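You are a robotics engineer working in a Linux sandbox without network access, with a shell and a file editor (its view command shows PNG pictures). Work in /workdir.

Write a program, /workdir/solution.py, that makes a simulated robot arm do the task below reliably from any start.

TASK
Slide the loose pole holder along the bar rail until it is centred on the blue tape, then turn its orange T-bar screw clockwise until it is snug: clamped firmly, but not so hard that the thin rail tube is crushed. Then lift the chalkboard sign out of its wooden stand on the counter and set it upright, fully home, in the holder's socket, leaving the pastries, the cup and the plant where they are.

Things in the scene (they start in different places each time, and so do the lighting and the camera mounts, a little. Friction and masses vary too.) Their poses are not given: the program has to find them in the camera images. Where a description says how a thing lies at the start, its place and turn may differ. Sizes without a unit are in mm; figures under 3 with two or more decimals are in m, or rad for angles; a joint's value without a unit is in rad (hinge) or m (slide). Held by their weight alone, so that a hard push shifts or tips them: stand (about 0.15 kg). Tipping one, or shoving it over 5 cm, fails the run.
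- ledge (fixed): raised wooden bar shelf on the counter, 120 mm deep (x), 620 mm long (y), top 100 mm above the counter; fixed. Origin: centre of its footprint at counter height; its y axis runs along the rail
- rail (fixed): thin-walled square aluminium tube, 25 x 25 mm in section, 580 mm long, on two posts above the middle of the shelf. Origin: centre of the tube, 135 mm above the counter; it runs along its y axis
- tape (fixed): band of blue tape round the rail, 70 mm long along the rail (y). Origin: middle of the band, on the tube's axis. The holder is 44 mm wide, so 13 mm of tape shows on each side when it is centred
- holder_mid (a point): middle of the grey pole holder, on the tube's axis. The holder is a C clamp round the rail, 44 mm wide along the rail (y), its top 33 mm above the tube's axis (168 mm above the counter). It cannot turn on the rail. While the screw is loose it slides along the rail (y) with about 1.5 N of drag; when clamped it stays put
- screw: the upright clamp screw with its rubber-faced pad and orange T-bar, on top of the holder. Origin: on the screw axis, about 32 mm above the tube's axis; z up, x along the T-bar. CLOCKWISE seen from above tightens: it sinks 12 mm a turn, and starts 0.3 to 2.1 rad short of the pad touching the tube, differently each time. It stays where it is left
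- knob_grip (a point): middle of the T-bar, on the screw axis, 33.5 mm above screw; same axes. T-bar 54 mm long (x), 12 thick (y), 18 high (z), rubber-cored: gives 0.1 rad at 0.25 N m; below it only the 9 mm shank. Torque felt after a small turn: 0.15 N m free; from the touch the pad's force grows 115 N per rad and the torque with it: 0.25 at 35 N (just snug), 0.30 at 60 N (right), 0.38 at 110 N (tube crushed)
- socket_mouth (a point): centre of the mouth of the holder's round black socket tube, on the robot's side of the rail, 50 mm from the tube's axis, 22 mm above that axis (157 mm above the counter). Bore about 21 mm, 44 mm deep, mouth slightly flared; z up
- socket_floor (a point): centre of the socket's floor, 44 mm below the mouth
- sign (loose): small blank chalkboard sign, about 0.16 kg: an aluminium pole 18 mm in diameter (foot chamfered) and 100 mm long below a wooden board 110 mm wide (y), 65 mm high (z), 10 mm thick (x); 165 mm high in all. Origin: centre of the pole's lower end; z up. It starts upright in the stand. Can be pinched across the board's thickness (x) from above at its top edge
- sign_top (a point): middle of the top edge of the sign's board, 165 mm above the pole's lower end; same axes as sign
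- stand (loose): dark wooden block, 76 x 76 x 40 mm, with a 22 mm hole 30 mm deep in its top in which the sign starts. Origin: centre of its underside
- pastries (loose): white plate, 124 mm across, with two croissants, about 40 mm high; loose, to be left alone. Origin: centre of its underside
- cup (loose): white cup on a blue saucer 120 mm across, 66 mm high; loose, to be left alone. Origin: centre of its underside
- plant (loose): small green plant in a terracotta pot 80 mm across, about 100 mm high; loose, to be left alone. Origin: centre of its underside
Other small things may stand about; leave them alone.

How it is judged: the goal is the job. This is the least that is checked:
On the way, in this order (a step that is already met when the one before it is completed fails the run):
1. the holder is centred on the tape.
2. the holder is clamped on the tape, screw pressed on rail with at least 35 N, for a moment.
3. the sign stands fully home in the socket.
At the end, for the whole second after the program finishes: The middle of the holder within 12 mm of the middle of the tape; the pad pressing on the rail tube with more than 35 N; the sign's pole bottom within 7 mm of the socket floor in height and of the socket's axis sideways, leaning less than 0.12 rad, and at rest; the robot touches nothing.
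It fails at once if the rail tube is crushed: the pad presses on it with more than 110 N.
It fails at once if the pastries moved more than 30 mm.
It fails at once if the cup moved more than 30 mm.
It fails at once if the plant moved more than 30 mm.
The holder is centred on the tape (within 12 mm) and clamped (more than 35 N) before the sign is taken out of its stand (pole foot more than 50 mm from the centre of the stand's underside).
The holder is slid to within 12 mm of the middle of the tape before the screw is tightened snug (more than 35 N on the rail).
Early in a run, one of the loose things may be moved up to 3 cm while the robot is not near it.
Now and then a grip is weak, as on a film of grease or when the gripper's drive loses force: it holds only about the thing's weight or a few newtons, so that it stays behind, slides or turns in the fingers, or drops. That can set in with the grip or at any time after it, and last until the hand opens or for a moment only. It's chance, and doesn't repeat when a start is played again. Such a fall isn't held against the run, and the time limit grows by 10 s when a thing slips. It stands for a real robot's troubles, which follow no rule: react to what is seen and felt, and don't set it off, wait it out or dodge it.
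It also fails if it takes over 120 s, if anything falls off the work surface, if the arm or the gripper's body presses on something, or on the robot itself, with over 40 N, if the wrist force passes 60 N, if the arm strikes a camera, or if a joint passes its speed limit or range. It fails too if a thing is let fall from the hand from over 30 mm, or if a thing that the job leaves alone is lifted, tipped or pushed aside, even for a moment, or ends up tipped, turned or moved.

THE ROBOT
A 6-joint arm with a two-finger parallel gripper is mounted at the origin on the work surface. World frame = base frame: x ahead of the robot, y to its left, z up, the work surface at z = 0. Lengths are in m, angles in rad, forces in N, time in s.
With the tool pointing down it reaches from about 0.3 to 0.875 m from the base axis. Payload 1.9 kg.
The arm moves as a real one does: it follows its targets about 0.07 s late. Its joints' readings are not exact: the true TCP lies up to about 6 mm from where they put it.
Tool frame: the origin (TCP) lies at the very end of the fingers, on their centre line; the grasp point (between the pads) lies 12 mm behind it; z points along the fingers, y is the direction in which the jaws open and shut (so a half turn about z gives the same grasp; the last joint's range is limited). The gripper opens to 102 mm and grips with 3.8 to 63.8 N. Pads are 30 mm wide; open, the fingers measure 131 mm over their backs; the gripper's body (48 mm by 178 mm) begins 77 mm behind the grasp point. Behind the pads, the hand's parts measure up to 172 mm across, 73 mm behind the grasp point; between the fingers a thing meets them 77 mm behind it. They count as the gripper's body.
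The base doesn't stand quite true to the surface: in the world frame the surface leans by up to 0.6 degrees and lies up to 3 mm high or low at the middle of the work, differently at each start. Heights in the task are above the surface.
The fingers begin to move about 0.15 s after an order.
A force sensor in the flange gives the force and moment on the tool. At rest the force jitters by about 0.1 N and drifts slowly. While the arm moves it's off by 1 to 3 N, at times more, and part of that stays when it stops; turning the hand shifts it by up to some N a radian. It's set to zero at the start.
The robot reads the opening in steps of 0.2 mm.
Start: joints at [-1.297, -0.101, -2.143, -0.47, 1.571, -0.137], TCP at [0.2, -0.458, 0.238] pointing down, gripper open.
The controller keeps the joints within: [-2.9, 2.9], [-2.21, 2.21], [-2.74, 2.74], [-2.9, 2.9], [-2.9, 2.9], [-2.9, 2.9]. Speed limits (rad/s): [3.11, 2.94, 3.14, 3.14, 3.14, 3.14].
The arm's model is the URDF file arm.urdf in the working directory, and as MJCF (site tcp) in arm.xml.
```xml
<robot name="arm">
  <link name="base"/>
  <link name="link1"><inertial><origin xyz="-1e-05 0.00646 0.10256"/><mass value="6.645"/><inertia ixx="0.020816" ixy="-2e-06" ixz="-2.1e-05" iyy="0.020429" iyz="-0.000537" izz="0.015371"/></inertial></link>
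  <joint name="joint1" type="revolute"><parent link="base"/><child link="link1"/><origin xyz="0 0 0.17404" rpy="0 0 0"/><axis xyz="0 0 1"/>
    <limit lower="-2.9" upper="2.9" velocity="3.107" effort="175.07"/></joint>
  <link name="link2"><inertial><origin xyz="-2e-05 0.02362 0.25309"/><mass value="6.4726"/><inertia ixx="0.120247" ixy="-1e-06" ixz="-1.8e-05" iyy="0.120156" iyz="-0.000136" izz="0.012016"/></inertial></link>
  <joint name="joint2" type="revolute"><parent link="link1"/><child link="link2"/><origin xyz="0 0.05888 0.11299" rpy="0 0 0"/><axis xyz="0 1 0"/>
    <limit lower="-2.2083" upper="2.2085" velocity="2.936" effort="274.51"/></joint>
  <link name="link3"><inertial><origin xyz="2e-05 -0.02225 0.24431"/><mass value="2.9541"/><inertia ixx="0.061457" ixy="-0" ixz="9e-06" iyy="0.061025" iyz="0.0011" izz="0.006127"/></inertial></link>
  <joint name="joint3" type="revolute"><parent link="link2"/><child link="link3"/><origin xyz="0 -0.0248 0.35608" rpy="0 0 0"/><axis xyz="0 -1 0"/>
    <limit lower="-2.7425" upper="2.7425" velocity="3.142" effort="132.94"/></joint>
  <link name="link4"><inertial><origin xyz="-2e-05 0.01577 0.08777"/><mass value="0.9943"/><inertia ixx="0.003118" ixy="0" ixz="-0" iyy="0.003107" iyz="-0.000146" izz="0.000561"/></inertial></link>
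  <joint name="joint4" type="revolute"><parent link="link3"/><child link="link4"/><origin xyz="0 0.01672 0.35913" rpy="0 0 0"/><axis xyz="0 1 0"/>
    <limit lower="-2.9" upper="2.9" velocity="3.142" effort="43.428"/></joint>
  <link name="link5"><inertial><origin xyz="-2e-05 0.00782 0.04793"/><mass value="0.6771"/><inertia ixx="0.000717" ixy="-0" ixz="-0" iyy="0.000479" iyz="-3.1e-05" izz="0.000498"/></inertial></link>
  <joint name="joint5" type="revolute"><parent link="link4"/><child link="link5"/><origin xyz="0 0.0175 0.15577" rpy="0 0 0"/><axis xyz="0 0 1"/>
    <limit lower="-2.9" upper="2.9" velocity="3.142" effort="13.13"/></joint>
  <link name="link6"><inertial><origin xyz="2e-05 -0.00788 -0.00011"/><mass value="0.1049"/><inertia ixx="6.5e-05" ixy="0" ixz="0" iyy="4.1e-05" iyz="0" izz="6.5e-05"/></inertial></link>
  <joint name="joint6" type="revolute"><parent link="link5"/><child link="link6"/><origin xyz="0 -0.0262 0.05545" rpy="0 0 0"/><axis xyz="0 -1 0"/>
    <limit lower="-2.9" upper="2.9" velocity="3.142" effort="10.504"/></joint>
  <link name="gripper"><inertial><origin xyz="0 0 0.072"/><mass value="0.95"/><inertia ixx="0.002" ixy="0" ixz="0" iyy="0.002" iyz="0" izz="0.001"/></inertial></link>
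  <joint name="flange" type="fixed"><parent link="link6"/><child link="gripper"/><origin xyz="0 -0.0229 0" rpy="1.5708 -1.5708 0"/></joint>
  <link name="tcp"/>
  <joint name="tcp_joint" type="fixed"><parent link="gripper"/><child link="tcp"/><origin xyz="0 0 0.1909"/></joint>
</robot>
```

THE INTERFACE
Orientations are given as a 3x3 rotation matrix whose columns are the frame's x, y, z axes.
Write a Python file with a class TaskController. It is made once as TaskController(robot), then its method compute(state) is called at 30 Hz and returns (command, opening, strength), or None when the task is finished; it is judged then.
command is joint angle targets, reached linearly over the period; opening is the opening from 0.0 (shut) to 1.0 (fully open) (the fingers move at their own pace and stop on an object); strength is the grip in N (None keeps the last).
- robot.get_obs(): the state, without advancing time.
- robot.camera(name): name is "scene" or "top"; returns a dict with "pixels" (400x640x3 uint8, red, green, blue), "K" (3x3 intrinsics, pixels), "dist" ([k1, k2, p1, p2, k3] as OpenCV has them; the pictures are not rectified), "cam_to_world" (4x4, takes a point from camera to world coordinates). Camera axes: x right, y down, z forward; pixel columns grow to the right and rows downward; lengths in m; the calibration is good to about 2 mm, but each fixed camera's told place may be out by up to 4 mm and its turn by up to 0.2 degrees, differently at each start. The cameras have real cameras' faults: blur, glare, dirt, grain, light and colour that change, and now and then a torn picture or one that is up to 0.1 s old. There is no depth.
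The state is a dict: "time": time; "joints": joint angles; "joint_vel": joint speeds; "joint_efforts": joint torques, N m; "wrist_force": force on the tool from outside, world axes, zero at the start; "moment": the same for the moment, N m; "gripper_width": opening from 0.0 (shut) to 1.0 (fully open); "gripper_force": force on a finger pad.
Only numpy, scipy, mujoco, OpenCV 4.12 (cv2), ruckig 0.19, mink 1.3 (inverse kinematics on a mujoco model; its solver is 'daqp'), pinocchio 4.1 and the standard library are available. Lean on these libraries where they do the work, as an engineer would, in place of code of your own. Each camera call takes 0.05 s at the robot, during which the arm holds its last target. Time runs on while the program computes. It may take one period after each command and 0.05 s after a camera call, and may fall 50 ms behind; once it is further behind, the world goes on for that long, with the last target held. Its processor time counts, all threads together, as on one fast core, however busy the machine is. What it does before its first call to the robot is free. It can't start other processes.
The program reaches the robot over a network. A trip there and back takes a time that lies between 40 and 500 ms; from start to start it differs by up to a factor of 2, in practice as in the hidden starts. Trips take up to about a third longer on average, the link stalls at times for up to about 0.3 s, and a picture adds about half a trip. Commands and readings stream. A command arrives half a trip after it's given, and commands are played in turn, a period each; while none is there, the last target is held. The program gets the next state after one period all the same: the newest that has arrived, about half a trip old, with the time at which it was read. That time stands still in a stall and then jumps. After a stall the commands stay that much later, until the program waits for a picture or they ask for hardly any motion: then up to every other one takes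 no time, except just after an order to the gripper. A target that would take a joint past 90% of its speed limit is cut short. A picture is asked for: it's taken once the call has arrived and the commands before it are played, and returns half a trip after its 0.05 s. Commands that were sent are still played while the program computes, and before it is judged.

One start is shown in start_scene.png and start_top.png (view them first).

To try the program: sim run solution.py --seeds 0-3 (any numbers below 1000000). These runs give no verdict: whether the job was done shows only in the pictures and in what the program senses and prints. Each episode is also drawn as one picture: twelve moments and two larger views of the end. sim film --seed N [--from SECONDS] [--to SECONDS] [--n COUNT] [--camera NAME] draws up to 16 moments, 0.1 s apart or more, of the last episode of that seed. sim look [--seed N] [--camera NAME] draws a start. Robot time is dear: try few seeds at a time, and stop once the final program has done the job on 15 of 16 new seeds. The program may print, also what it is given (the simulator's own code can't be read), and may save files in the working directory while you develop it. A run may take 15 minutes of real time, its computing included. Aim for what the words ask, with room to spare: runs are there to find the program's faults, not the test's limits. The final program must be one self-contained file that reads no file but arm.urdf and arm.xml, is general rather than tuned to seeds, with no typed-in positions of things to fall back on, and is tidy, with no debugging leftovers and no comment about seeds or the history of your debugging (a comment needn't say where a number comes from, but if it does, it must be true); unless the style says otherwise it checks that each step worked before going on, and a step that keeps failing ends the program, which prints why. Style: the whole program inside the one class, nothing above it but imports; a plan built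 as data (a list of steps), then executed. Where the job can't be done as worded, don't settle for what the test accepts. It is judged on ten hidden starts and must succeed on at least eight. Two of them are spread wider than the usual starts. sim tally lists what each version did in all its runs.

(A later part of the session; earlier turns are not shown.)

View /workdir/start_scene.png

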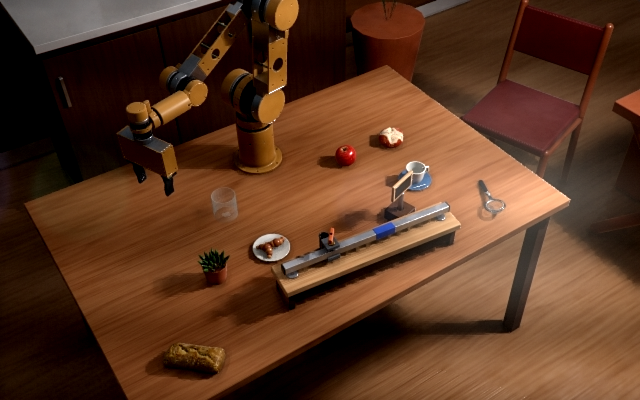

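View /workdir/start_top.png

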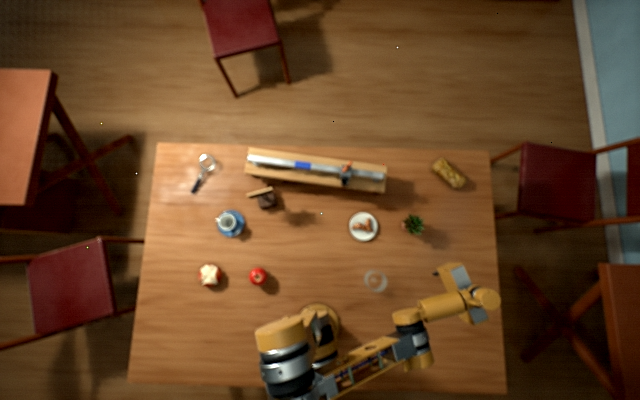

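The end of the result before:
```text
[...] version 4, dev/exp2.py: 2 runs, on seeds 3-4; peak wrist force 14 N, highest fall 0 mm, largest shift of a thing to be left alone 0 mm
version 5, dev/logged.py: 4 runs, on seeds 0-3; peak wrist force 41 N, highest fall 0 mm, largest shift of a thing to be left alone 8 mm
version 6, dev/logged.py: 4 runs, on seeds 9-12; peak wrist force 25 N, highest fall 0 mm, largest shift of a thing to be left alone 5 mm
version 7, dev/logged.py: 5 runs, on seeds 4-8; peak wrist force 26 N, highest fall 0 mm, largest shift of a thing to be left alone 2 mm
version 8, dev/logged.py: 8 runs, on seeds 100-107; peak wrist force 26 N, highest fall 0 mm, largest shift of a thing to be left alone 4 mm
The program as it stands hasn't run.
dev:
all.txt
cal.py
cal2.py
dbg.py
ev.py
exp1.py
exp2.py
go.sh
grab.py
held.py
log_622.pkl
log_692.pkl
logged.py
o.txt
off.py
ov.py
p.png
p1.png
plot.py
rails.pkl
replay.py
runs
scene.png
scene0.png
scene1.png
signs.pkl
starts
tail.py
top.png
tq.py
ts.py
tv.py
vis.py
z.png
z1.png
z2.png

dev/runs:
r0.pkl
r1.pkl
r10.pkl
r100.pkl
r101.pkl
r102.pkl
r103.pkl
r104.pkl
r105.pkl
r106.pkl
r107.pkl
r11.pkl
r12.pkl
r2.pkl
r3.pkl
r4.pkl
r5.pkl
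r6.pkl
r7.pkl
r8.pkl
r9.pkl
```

```bash
cd /workdir && sed -n 254,265p solution.py; echo ......; sed -n 745,817p solution.py; cat dev/off.py
```

View /workdir/start_scene.png

View /workdir/start_top.png

```bash
cd /workdir && tail -130 dev/all.txt | grep -v -e drawn -e printed -e " id " | cut -c1-170
```

```text
        if depth < self.SOCKET_DEPTH - 0.012:
            self.misses += 1
            raise self.Failed(f"the pole stopped {depth * 1000:.0f} mm into the socket")
        yield from self.release(0.05)

    def check_sign(self):
        yield from self.rise(self.TRAVEL_Z)
        if self.history[-1]["time"] > self.TIME_LIMIT - 9:
            print("No time is left to look at the sign")
            return
        self.require(self.is_seated((yield from self.look())), "it is not seen upright and fully home in the socket")

......
            edges = np.diff(self.sample(view, view["image"], points).reshape(len(turns), *strip.shape), axis=1)
            edges /= np.linalg.norm(edges, axis=3, keepdims=True) + 25
            lines += (edges.mean(axis=2) ** 2).sum(axis=2).mean(axis=1)
        return np.arctan2(R[1, 0], R[0, 0]) + turns[np.argmax(lines)], lines.max()

    def guess_holders(self, views, p):
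        """Places along the rail where a dark socket and a grey body interrupt it."""
        along = np.arange(-0.48, 0.48, 0.003)
        origin, R = self.rail_frame(p)
        total = np.zeros(len(along))
        for view in views:
            dips = []
            for x0, x1, z, width, gap in ((-0.058, -0.046, 0.022, 5, 10), (-0.03, -0.016, 0.033, 11, 14)):
                points = self.grid(np.linspace(x0, x1, 5), along, z) @ R.T + origin + self.shift(p, view)
                red = np.log(cv2.blur(self.sample(view, view["image"], points).mean(axis=0), (1, width))[:, 0] + 15)
                dips.append(np.maximum(0, np.minimum(np.roll(red, gap), np.roll(red, -gap)) - red))
            score = np.sqrt(dips[0] * (dips[1] + 0.1))
            total += cv2.dilate(score[:, None], np.ones((3, 1)))[:, 0] + 0.2 * score
        return [(along[at], total[at]) for at in self.peaks(total, 4, 10)]

    def guess_bar(self, views, p):
        """The T-bar's angle that leaves the least of the pictures unexplained."""
        angles = np.arange(-15, 15) * np.pi / 30
        cost = self.misfits(views, self.rail_model, [{**p, "bar": angle} for angle in angles], [("bar",)])
        return angles[np.argmin(2 * cost + np.roll(cost, 1) + np.roll(cost, -1))]

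    def guess_signs(self, views):
        """Places on the robot's side of the rail with a light frame round a dark slate, above a dark block."""
        xs, ys = np.arange(0.25, 0.8, self.CELL), np.arange(-0.6, 0.6, self.CELL)
        yaws = np.arange(-9, 9) * np.pi / 18
        total = np.zeros((len(yaws), len(xs), len(ys)), np.float32)
        for view in views:
            image = cv2.GaussianBlur(view["image"], (3, 3), 0.5)
            light = np.log(np.dstack([image @ np.float32([0.4, 0.6, 0]), image.max(axis=2)]) + 20)
            (_, block), (_, lower), (_, upper), (frame, _) = (
                cv2.split(self.sample(view, light, self.grid(xs, ys, z) + self.shift(self.rail, view)))
                for z in (0.04, 0.13, 0.155, 0.175))
            dark = np.clip(cv2.blur(block, (51, 51)) - cv2.blur(block, (15, 15)), 0, 0.5)
            face, around = np.maximum(lower, upper), cv2.blur(upper, (29, 29))
            sight = self.grid(xs, ys, self.BOARD_Z) - view["eye"]
            sight = (sight[..., :2] / sight[..., 2:]).astype(np.float32)
            for i, yaw in enumerate(yaws):
                edge, slate = [], []
                for third in np.linspace(-0.044, 0.044, 9).reshape(3, 3):
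                    top, *beside = (self.patch(frame, yaw, [x], third) for x in (0, -0.013, 0.013))
                    edge.append(top - 0.7 * np.maximum(*beside) - 0.3 * np.minimum(*beside))
                    slate.append(np.minimum(top, around) - self.patch(face, yaw, [0], 0.9 * third))
                facing = np.abs(sight @ self.turn(yaw)[:2, 0].astype(np.float32)) > 0.25
                score = np.clip(np.min(edge, axis=0), 0, 0.5) + np.clip(np.min(slate, axis=0), 0, 0.8) * facing
                score = np.sqrt(score * (dark + 0.05))
                total[i] += cv2.dilate(score, np.ones((3, 3))) + 0.2 * score
        origin, R = self.rail_frame(self.rail)
        local = (self.grid(xs, ys, 0.0) - origin) @ R
        score = total.max(axis=0) * ((local[..., 0] < -0.09) | (np.abs(local[..., 1]) > 0.45))
        return [{"x": xs[i], "y": ys[j], "yaw": yaws[np.argmax(total[:, i, j])]} for i, j in self.peaks(score, 6, 9)]

    # ------------------------------------------------------------------ models: lists of (name, prism), nearest last

    @staticmethod
    def box(x0, x1, y0, y1, z0, z1):
        """A prism is its outline, anticlockwise, at the bottom and at the top."""
        return np.array([[[x0, y0, z], [x1, y0, z], [x1, y1, z], [x0, y1, z]] for z in (z0, z1)])

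    @staticmethod
    def cylinder(x, radius, z0, z1):
        angles = np.arange(12) * np.pi / 6
        ring = np.c_[x + 1.02 * radius * np.cos(angles), 1.02 * radius * np.sin(angles)]
        return np.array([np.c_[ring, np.full(12, z)] for z in (z0, z1)])

    def rail_model(self, p, view):
        origin, R = self.rail_frame(p)
        eye = (view["eye"] - origin) @ R
        h, w, (first, last) = self.RAIL_WIDTH / 2, 0.022, p["span"]
import sys,glob,pickle,time,cv2,numpy as np
sys.path.insert(0,'/workdir')
from solution import TaskController
class Fake:
    def __init__(s,shots): s.shots=shots; s.n={}
    def camera(s,n):
        l=[c for c in s.shots if c['name']==n]; i=s.n[n]=s.n.get(n,-1)+1; return l[i%len(l)]
def views(V,shots):
    V.robot=Fake(shots); return [V.take_view(n) for n in ('scene','top') if any(c['name']==n for c in shots)]
def overlay(V,view,parts,c,w,h,f=7):
    u=V.project(view,c).astype(int)-[w,h]
    im=cv2.resize(np.clip(view['image'][u[1]:u[1]+2*h,u[0]:u[0]+2*w,::-1],0,255).astype(np.uint8),None,fx=f,fy=f,interpolation=cv2.INTER_CUBIC)
    if im.mean()<70: im=cv2.convertScaleAbs(im,alpha=2)
    l=V.draw(view,parts,u,(2*w,2*h),f)[0]
    e=(l!=np.roll(l,1,0))|(l!=np.roll(l,1,1)); im[e]=im[e]//2+np.array([0,127,0],np.uint8)
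    return im
def sheet(ims,n,out):
    ims=list(ims)
    while len(ims)%n: ims.append(ims[0]*0)
    cv2.imwrite(out,np.vstack([np.hstack(ims[i:i+n]) for i in range(0,len(ims),n)]))
def one(f):
    V=TaskController(None); d=pickle.load(open(f,'rb'))
    if isinstance(d,dict): d=[c for c in d['shots'] if c['tag']=='find the holder']
    vs=views(V,d); t=time.process_time()
    try:
        p=V.rail=V.see_rail(vs); t1=time.process_time()-t
        s=V.see_sign(vs); t2=time.process_time()-t-t1
    except V.Failed as e: return f+' FAILED '+str(e),None,None
    L=lambda *a:np.round(V.best(vs,*a)[1],2)
    txt=f'{f[-8:-4]} {t1:.1f}s {t2:.1f}s '+' '.join('%s=%.1f'%(k,p[k]*1e3) for k in ('x','y','rail yaw','slope','holder','bar','dx scene','dy scene'))+f" {L(V.rail_model,[p],('tape',))}{L(V.rail_model,[p],V.HOLDER_PARTS)} | "+' '.join('%s=%.0f'%(k,s[k]*1e3) for k in ('x','y','z','yaw','roll','pitch'))+f' {L(V.sign_model,[s],V.SIGN_PARTS,V.behind_rail)}'
    c=V.on_rail(-.01,p['holder'],.015,0)[:3]
    return txt,np.hstack([overlay(V,v,V.rail_model(p,v),c,w,22) for v,w in zip(vs,(19,14))]),np.hstack([overlay(V,v,V.sign_model(s,v),[s['x'],s['y'],.09],24,36,5) for v in vs])
if __name__=='__main__':
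    import multiprocessing as mp
    r=mp.Pool(4).map(one,sys.argv[1:] or sorted(glob.glob('dev/starts/*')))
    for x in r: print(x[0])
    sheet([x[1] for x in r if x[1] is not None],4,'dev/z.png'); sheet([x[2] for x in r if x[2] is not None],4,'dev/z2.png')
```

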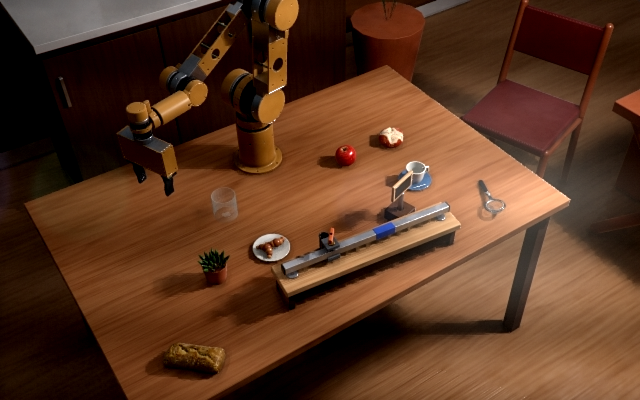

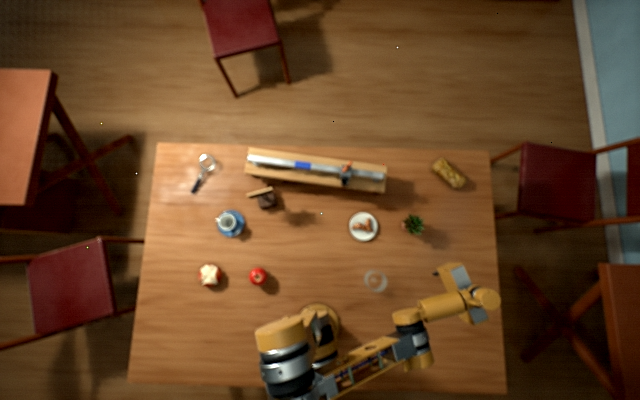

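```text
     87.5 seat the sign:  tcp z - rise=21.3 maxMxy=0.69
    Could not seat the sign: the pole stopped 17 mm into the socket; trying again
     89.5 carry the sign: E2.7 E2.7 slide=6.5 rise=6.2 roll=176.2
     95.0 seat the sign:  tcp z - rise=25.4 maxMxy=1.01
    Could not seat the sign: the pole stopped 13 mm into the socket; trying again
     97.0 carry the sign: E2.6 E2.6 slide=7.8 rise=6.2 roll=214.7
    102.5 seat the sign:  tcp z - rise=26.9 maxMxy=1.07
    Could not seat the sign: the pole stopped 10 mm into the socket; trying again
    104.6 carry the sign: E3.1 E3.2 slide=9.0 rise=5.7 roll=259.7
    109.8 seat the sign:  tcp z - rise=27.1 maxMxy=0.75
    Could not seat the sign: the pole stopped 8 mm into the socket; trying again
    111.9 carry the sign: E2.9 E3.1 slide=11.4 rise=6.5 roll=330.7
    116.2 seat the sign:  tcp z - rise=45.3 maxMxy=0.21
    Stopped: could not seat the sign: the pole stopped -12 mm into the socket
seed 102: ran (61.8 s, 2.9 s of it while the program computed)
  peaks (forces smoothed over 0.04 s; joint_speed as a share of its limit): {'wrist_N': 20.99, 'joint_speed': 0.64}
      1.4 find the holder: L0.60/0.86 L0.59/0.74 x=667.3 y=89.7 rail yaw=-44.0 holder=-267.1 bar=-227.8
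     11.0 slide the holder: w=44.1 g=5.0 Mz=-0.08 
     15.1 check the slide: L0.53/0.70 holder=6.1 bar=-227.1 dx scene=-6.8 dy scene=4.3 dx top=2.4 dy top=3.6
     20.4 feel the rail: w=28.4 g=4.0 Mz=-0.09 holder=6.1 bar=-227.1 dx scene=-8.9 dy scene=4.4 dx top=0.2 dy top=3.7
     31.1 run the screw down: w=12.0 g=4.0 Mz=0.01 T=0.155 turned=1.39
     35.6 tighten the screw: w=12.0 g=4.0 Mz=-0.00 T=0.314 T=0.350 turned=1.44
     40.1 check the clamp: L0.50/0.72 holder=0.4 bar=-1639.3 dx scene=-8.8 dy scene=3.9 dx top=0.3 dy top=2.9
     40.1 find the sign: L0.90/0.84 x=545.2 y=138.5 z=142.3 yaw=578.0 roll=-0.2 pitch=2.3
     47.3 lift the sign: w=9.9 g=14.0 Mz=0.01 
     49.1 carry the sign: E3.7 E3.7 slide=0.7 rise=6.3 roll=11.9
     55.9 seat the sign:  tcp z - rise=0.9 maxMxy=0.67
     60.3 check the sign: L0.75/0.77 off=[-2.  -1.1  0.5]roll=3.8 pitch=21.5
    Done: the holder is clamped on the tape and the sign stands in its socket
seed 103: ran (69.42 s, 2.98 s of it while the program computed)
  peaks (forces smoothed over 0.04 s; joint_speed as a share of its limit): {'wrist_N': 22.55, 'joint_speed': 0.64}
      2.2 find the holder: L0.34/0.54 L0.57/0.41 x=615.5 y=187.6 rail yaw=89.8 holder=-196.0 bar=-769.4
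     11.5 slide the holder: w=44.1 g=5.0 Mz=-0.09 
     16.7 check the slide: L0.52/0.45 holder=2.4 bar=-779.2 dx scene=9.5 dy scene=-9.4 dx top=-2.2 dy top=4.7
     22.4 feel the rail: w=37.9 g=4.0 Mz=-0.06 holder=2.4 bar=-779.2 dx scene=2.6 dy scene=-10.0 dx top=-9.1 dy top=4.1
     36.6 run the screw down: w=13.4 g=3.8 Mz=0.06 w=12.5 g=3.9 Mz=0.07 T=0.147 turned=1.23
     41.4 tighten the screw: w=12.0 g=4.0 Mz=0.06 T=0.302 T=0.341 turned=1.27
     46.6 check the clamp: L0.53/0.55 holder=0.3 bar=1157.3 dx scene=2.6 dy scene=-9.9 dx top=-7.4 dy top=3.8
     46.6 find the sign: L0.84/0.69 x=473.0 y=-284.6 z=143.9 yaw=-154.3 roll=2.5 pitch=6.8
     53.3 lift the sign: w=9.9 g=14.0 Mz=-0.01 
     55.9 carry the sign: E2.5 E2.5 slide=-3.6 rise=2.4 roll=-8.1
     63.3 seat the sign:  tcp z - rise=-1.6 maxMxy=0.04
     67.7 check the sign: L0.62/0.76 off=[ 1.3 -3.7  4.1]roll=1.5 pitch=-8.7
    Done: the holder is clamped on the tape and the sign stands in its socket
seed 104: ran (63.3 s, 2.93 s of it while the program computed)
  peaks (forces smoothed over 0.04 s; joint_speed as a share of its limit): {'wrist_N': 21.48, 'joint_speed': 0.63}
      2.0 find the holder: L0.62/0.87 L0.59/0.64 x=681.2 y=163.7 rail yaw=-83.3 holder=-244.3 bar=-464.0
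     11.5 slide the holder: w=44.1 g=5.0 Mz=-0.07 
     16.4 check the slide: L0.60/0.72 holder=2.2 bar=-455.3 dx scene=9.4 dy scene=-3.8 dx top=-2.9 dy top=-0.1
     21.7 feel the rail: w=35.0 g=4.0 Mz=-0.08 holder=2.2 bar=-455.3 dx scene=4.0 dy scene=-3.3 dx top=-8.3 dy top=0.3
     31.9 run the screw down: w=12.0 g=4.0 Mz=-0.01 T=0.149 turned=1.28
     36.6 tighten the screw: w=12.0 g=4.0 Mz=0.05 T=0.315 T=0.344 turned=1.30
     41.0 check the clamp: L0.60/0.75 holder=-0.1 bar=1417.8 dx scene=4.1 dy scene=-3.8 dx top=-8.3 dy top=-0.4
     41.0 find the sign: L0.72/0.74 x=521.3 y=-295.1 z=142.3 yaw=-525.7 roll=-7.2 pitch=21.3
     47.8 lift the sign: w=9.9 g=13.9 Mz=-0.00 
     50.3 carry the sign: E2.3 E2.3 slide=-3.7 rise=4.8 roll=-14.4
     57.5 seat the sign:  tcp z - rise=-0.0 maxMxy=0.67
     61.7 check the sign: L0.72/0.74 off=[-0.4 -0.5  1.1]roll=9.0 pitch=30.9
    Done: the holder is clamped on the tape and the sign stands in its socket
seed 105: ran (59.2 s, 2.71 s of it while the program computed)
  peaks (forces smoothed over 0.04 s; joint_speed as a share of its limit): {'wrist_N': 19.94, 'joint_speed': 0.54}
      1.7 find the holder: L0.43/0.86 L0.57/0.66 x=652.9 y=81.5 rail yaw=1.3 holder=-183.3 bar=-744.1
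     10.2 slide the holder: w=44.1 g=5.0 Mz=-0.06 
     14.4 check the slide: L0.56/0.67 holder=6.2 bar=-707.9 dx scene=-10.9 dy scene=1.5 dx top=3.3 dy top=4.6
     19.6 feel the rail: w=28.2 g=4.0 Mz=-0.05 holder=6.2 bar=-707.9 dx scene=-12.9 dy scene=1.5 dx top=1.2 dy top=4.6
     29.3 run the screw down: w=12.0 g=4.0 Mz=0.05 T=0.163 turned=1.02
     33.7 tighten the screw: w=12.7 g=3.9 Mz=0.05 T=0.300 T=0.375 turned=1.04
     37.7 check the clamp: L0.57/0.71 holder=0.6 bar=1456.5 dx scene=-13.0 dy scene=1.8 dx top=1.7 dy top=4.9
     37.7 find the sign: L0.81/0.73 x=473.7 y=-240.4 z=142.3 yaw=-213.5 roll=-1.4 pitch=15.7
     44.4 lift the sign: w=9.9 g=14.0 Mz=0.00 
     46.6 carry the sign: E0.5 E2.9 slide=0.3 rise=-17.2 roll=-18.9
     53.5 seat the sign:  tcp z - rise=0.1 maxMxy=0.26
     57.7 check the sign: L0.78/0.70 off=[-1.6  0.3  0.2]roll=-10.3 pitch=42.1
    Done: the holder is clamped on the tape and the sign stands in its socket
seed 106: ran (68.15 s, 5.1 s of it while the program computed)
  peaks (forces smoothed over 0.04 s; joint_speed as a share of its limit): {'wrist_N': 20.52, 'joint_speed': 0.64}
      1.9 find the holder: L-0.02/0.54 L-0.08/0.20 
    Could not find the holder: the holder is not to be seen; trying again
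      5.7 find the holder: L0.49/0.54 L-0.02/0.18 
    Could not find the holder: the holder is not to be seen; trying again
      8.4 find the holder: L0.39/0.55 L0.50/0.56 x=564.0 y=105.3 rail yaw=-7.4 holder=-150.6 bar=26.8
     16.8 slide the holder: w=44.1 g=5.0 Mz=-0.06 
     21.1 check the slide: L0.52/0.51 holder=1.0 bar=70.0 dx scene=-1.8 dy scene=1.6 dx top=1.5 dy top=-2.2
     26.2 feel the rail: w=36.6 g=4.0 Mz=-0.05 holder=1.0 bar=70.0 dx scene=-7.9 dy scene=1.6 dx top=-4.7 dy top=-2.2
     38.0 run the screw down: w=12.5 g=3.9 Mz=0.05 T=0.149 turned=2.03
     42.5 tighten the screw: w=12.0 g=4.0 Mz=0.09 T=0.313 T=0.357 turned=2.04
     46.7 check the clamp: L0.48/0.50 holder=-0.7 bar=-1929.4 dx scene=-8.4 dy scene=1.3 dx top=-3.6 dy top=-3.2
     46.7 find the sign: L0.69/0.68 x=452.5 y=-142.0 z=139.2 yaw=-149.6 roll=16.7 pitch=14.5
     53.4 lift the sign: w=9.9 g=14.0 Mz=-0.00 
     55.4 carry the sign: E1.6 E1.7 slide=1.6 rise=6.9 roll=-9.6
     62.2 seat the sign:  tcp z - rise=-0.6 maxMxy=0.04
     66.6 check the sign: L0.74/0.58 off=[-2.4 -2.8 -0.1]roll=-7.6 pitch=27.0
    Done: the holder is clamped on the tape and the sign stands in its socket
seed 107: ran (63.18 s, 2.33 s of it while the program computed)
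  peaks (forces smoothed over 0.04 s; joint_speed as a share of its limit): {'wrist_N': 22.88, 'joint_speed': 0.64}
      2.1 find the holder: L0.64/0.62 L0.61/0.57 x=628.5 y=40.6 rail yaw=57.1 holder=-183.4 bar=-123.8
     10.9 slide the holder: w=44.1 g=5.0 Mz=-0.05 
     15.2 check the slide: L0.58/0.65 holder=-1.4 bar=-97.3 dx scene=3.2 dy scene=-1.9 dx top=-0.7 dy top=-4.1
     20.5 feel the rail: w=26.2 g=4.0 Mz=-0.09 holder=-1.4 bar=-97.3 dx scene=2.1 dy scene=-2.0 dx top=-1.8 dy top=-4.2
     32.4 run the screw down: w=12.0 g=4.0 Mz=0.04 T=0.156 turned=1.65
     37.1 tighten the screw: w=12.2 g=4.0 Mz=-0.07 T=0.266 T=0.356 turned=1.77
     41.4 check the clamp: L0.57/0.60 holder=-0.6 bar=-1867.1 dx scene=1.7 dy scene=-2.3 dx top=-2.9 dy top=-5.2
     41.4 find the sign: L0.73/0.67 x=461.8 y=39.0 z=140.5 yaw=-279.9 roll=-6.9 pitch=13.5
     48.4 lift the sign: w=9.9 g=13.9 Mz=0.00 
     50.0 carry the sign: E2.4 E2.4 slide=0.8 rise=7.0 roll=-1.5
     56.9 seat the sign:  tcp z - rise=-1.5 maxMxy=0.06
     61.6 check the sign: L0.75/0.69 off=[-1.3 -0.  -0.7]roll=-8.0 pitch=41.3
    Done: the holder is clamped on the tape and the sign stands in its socket
8 run
```

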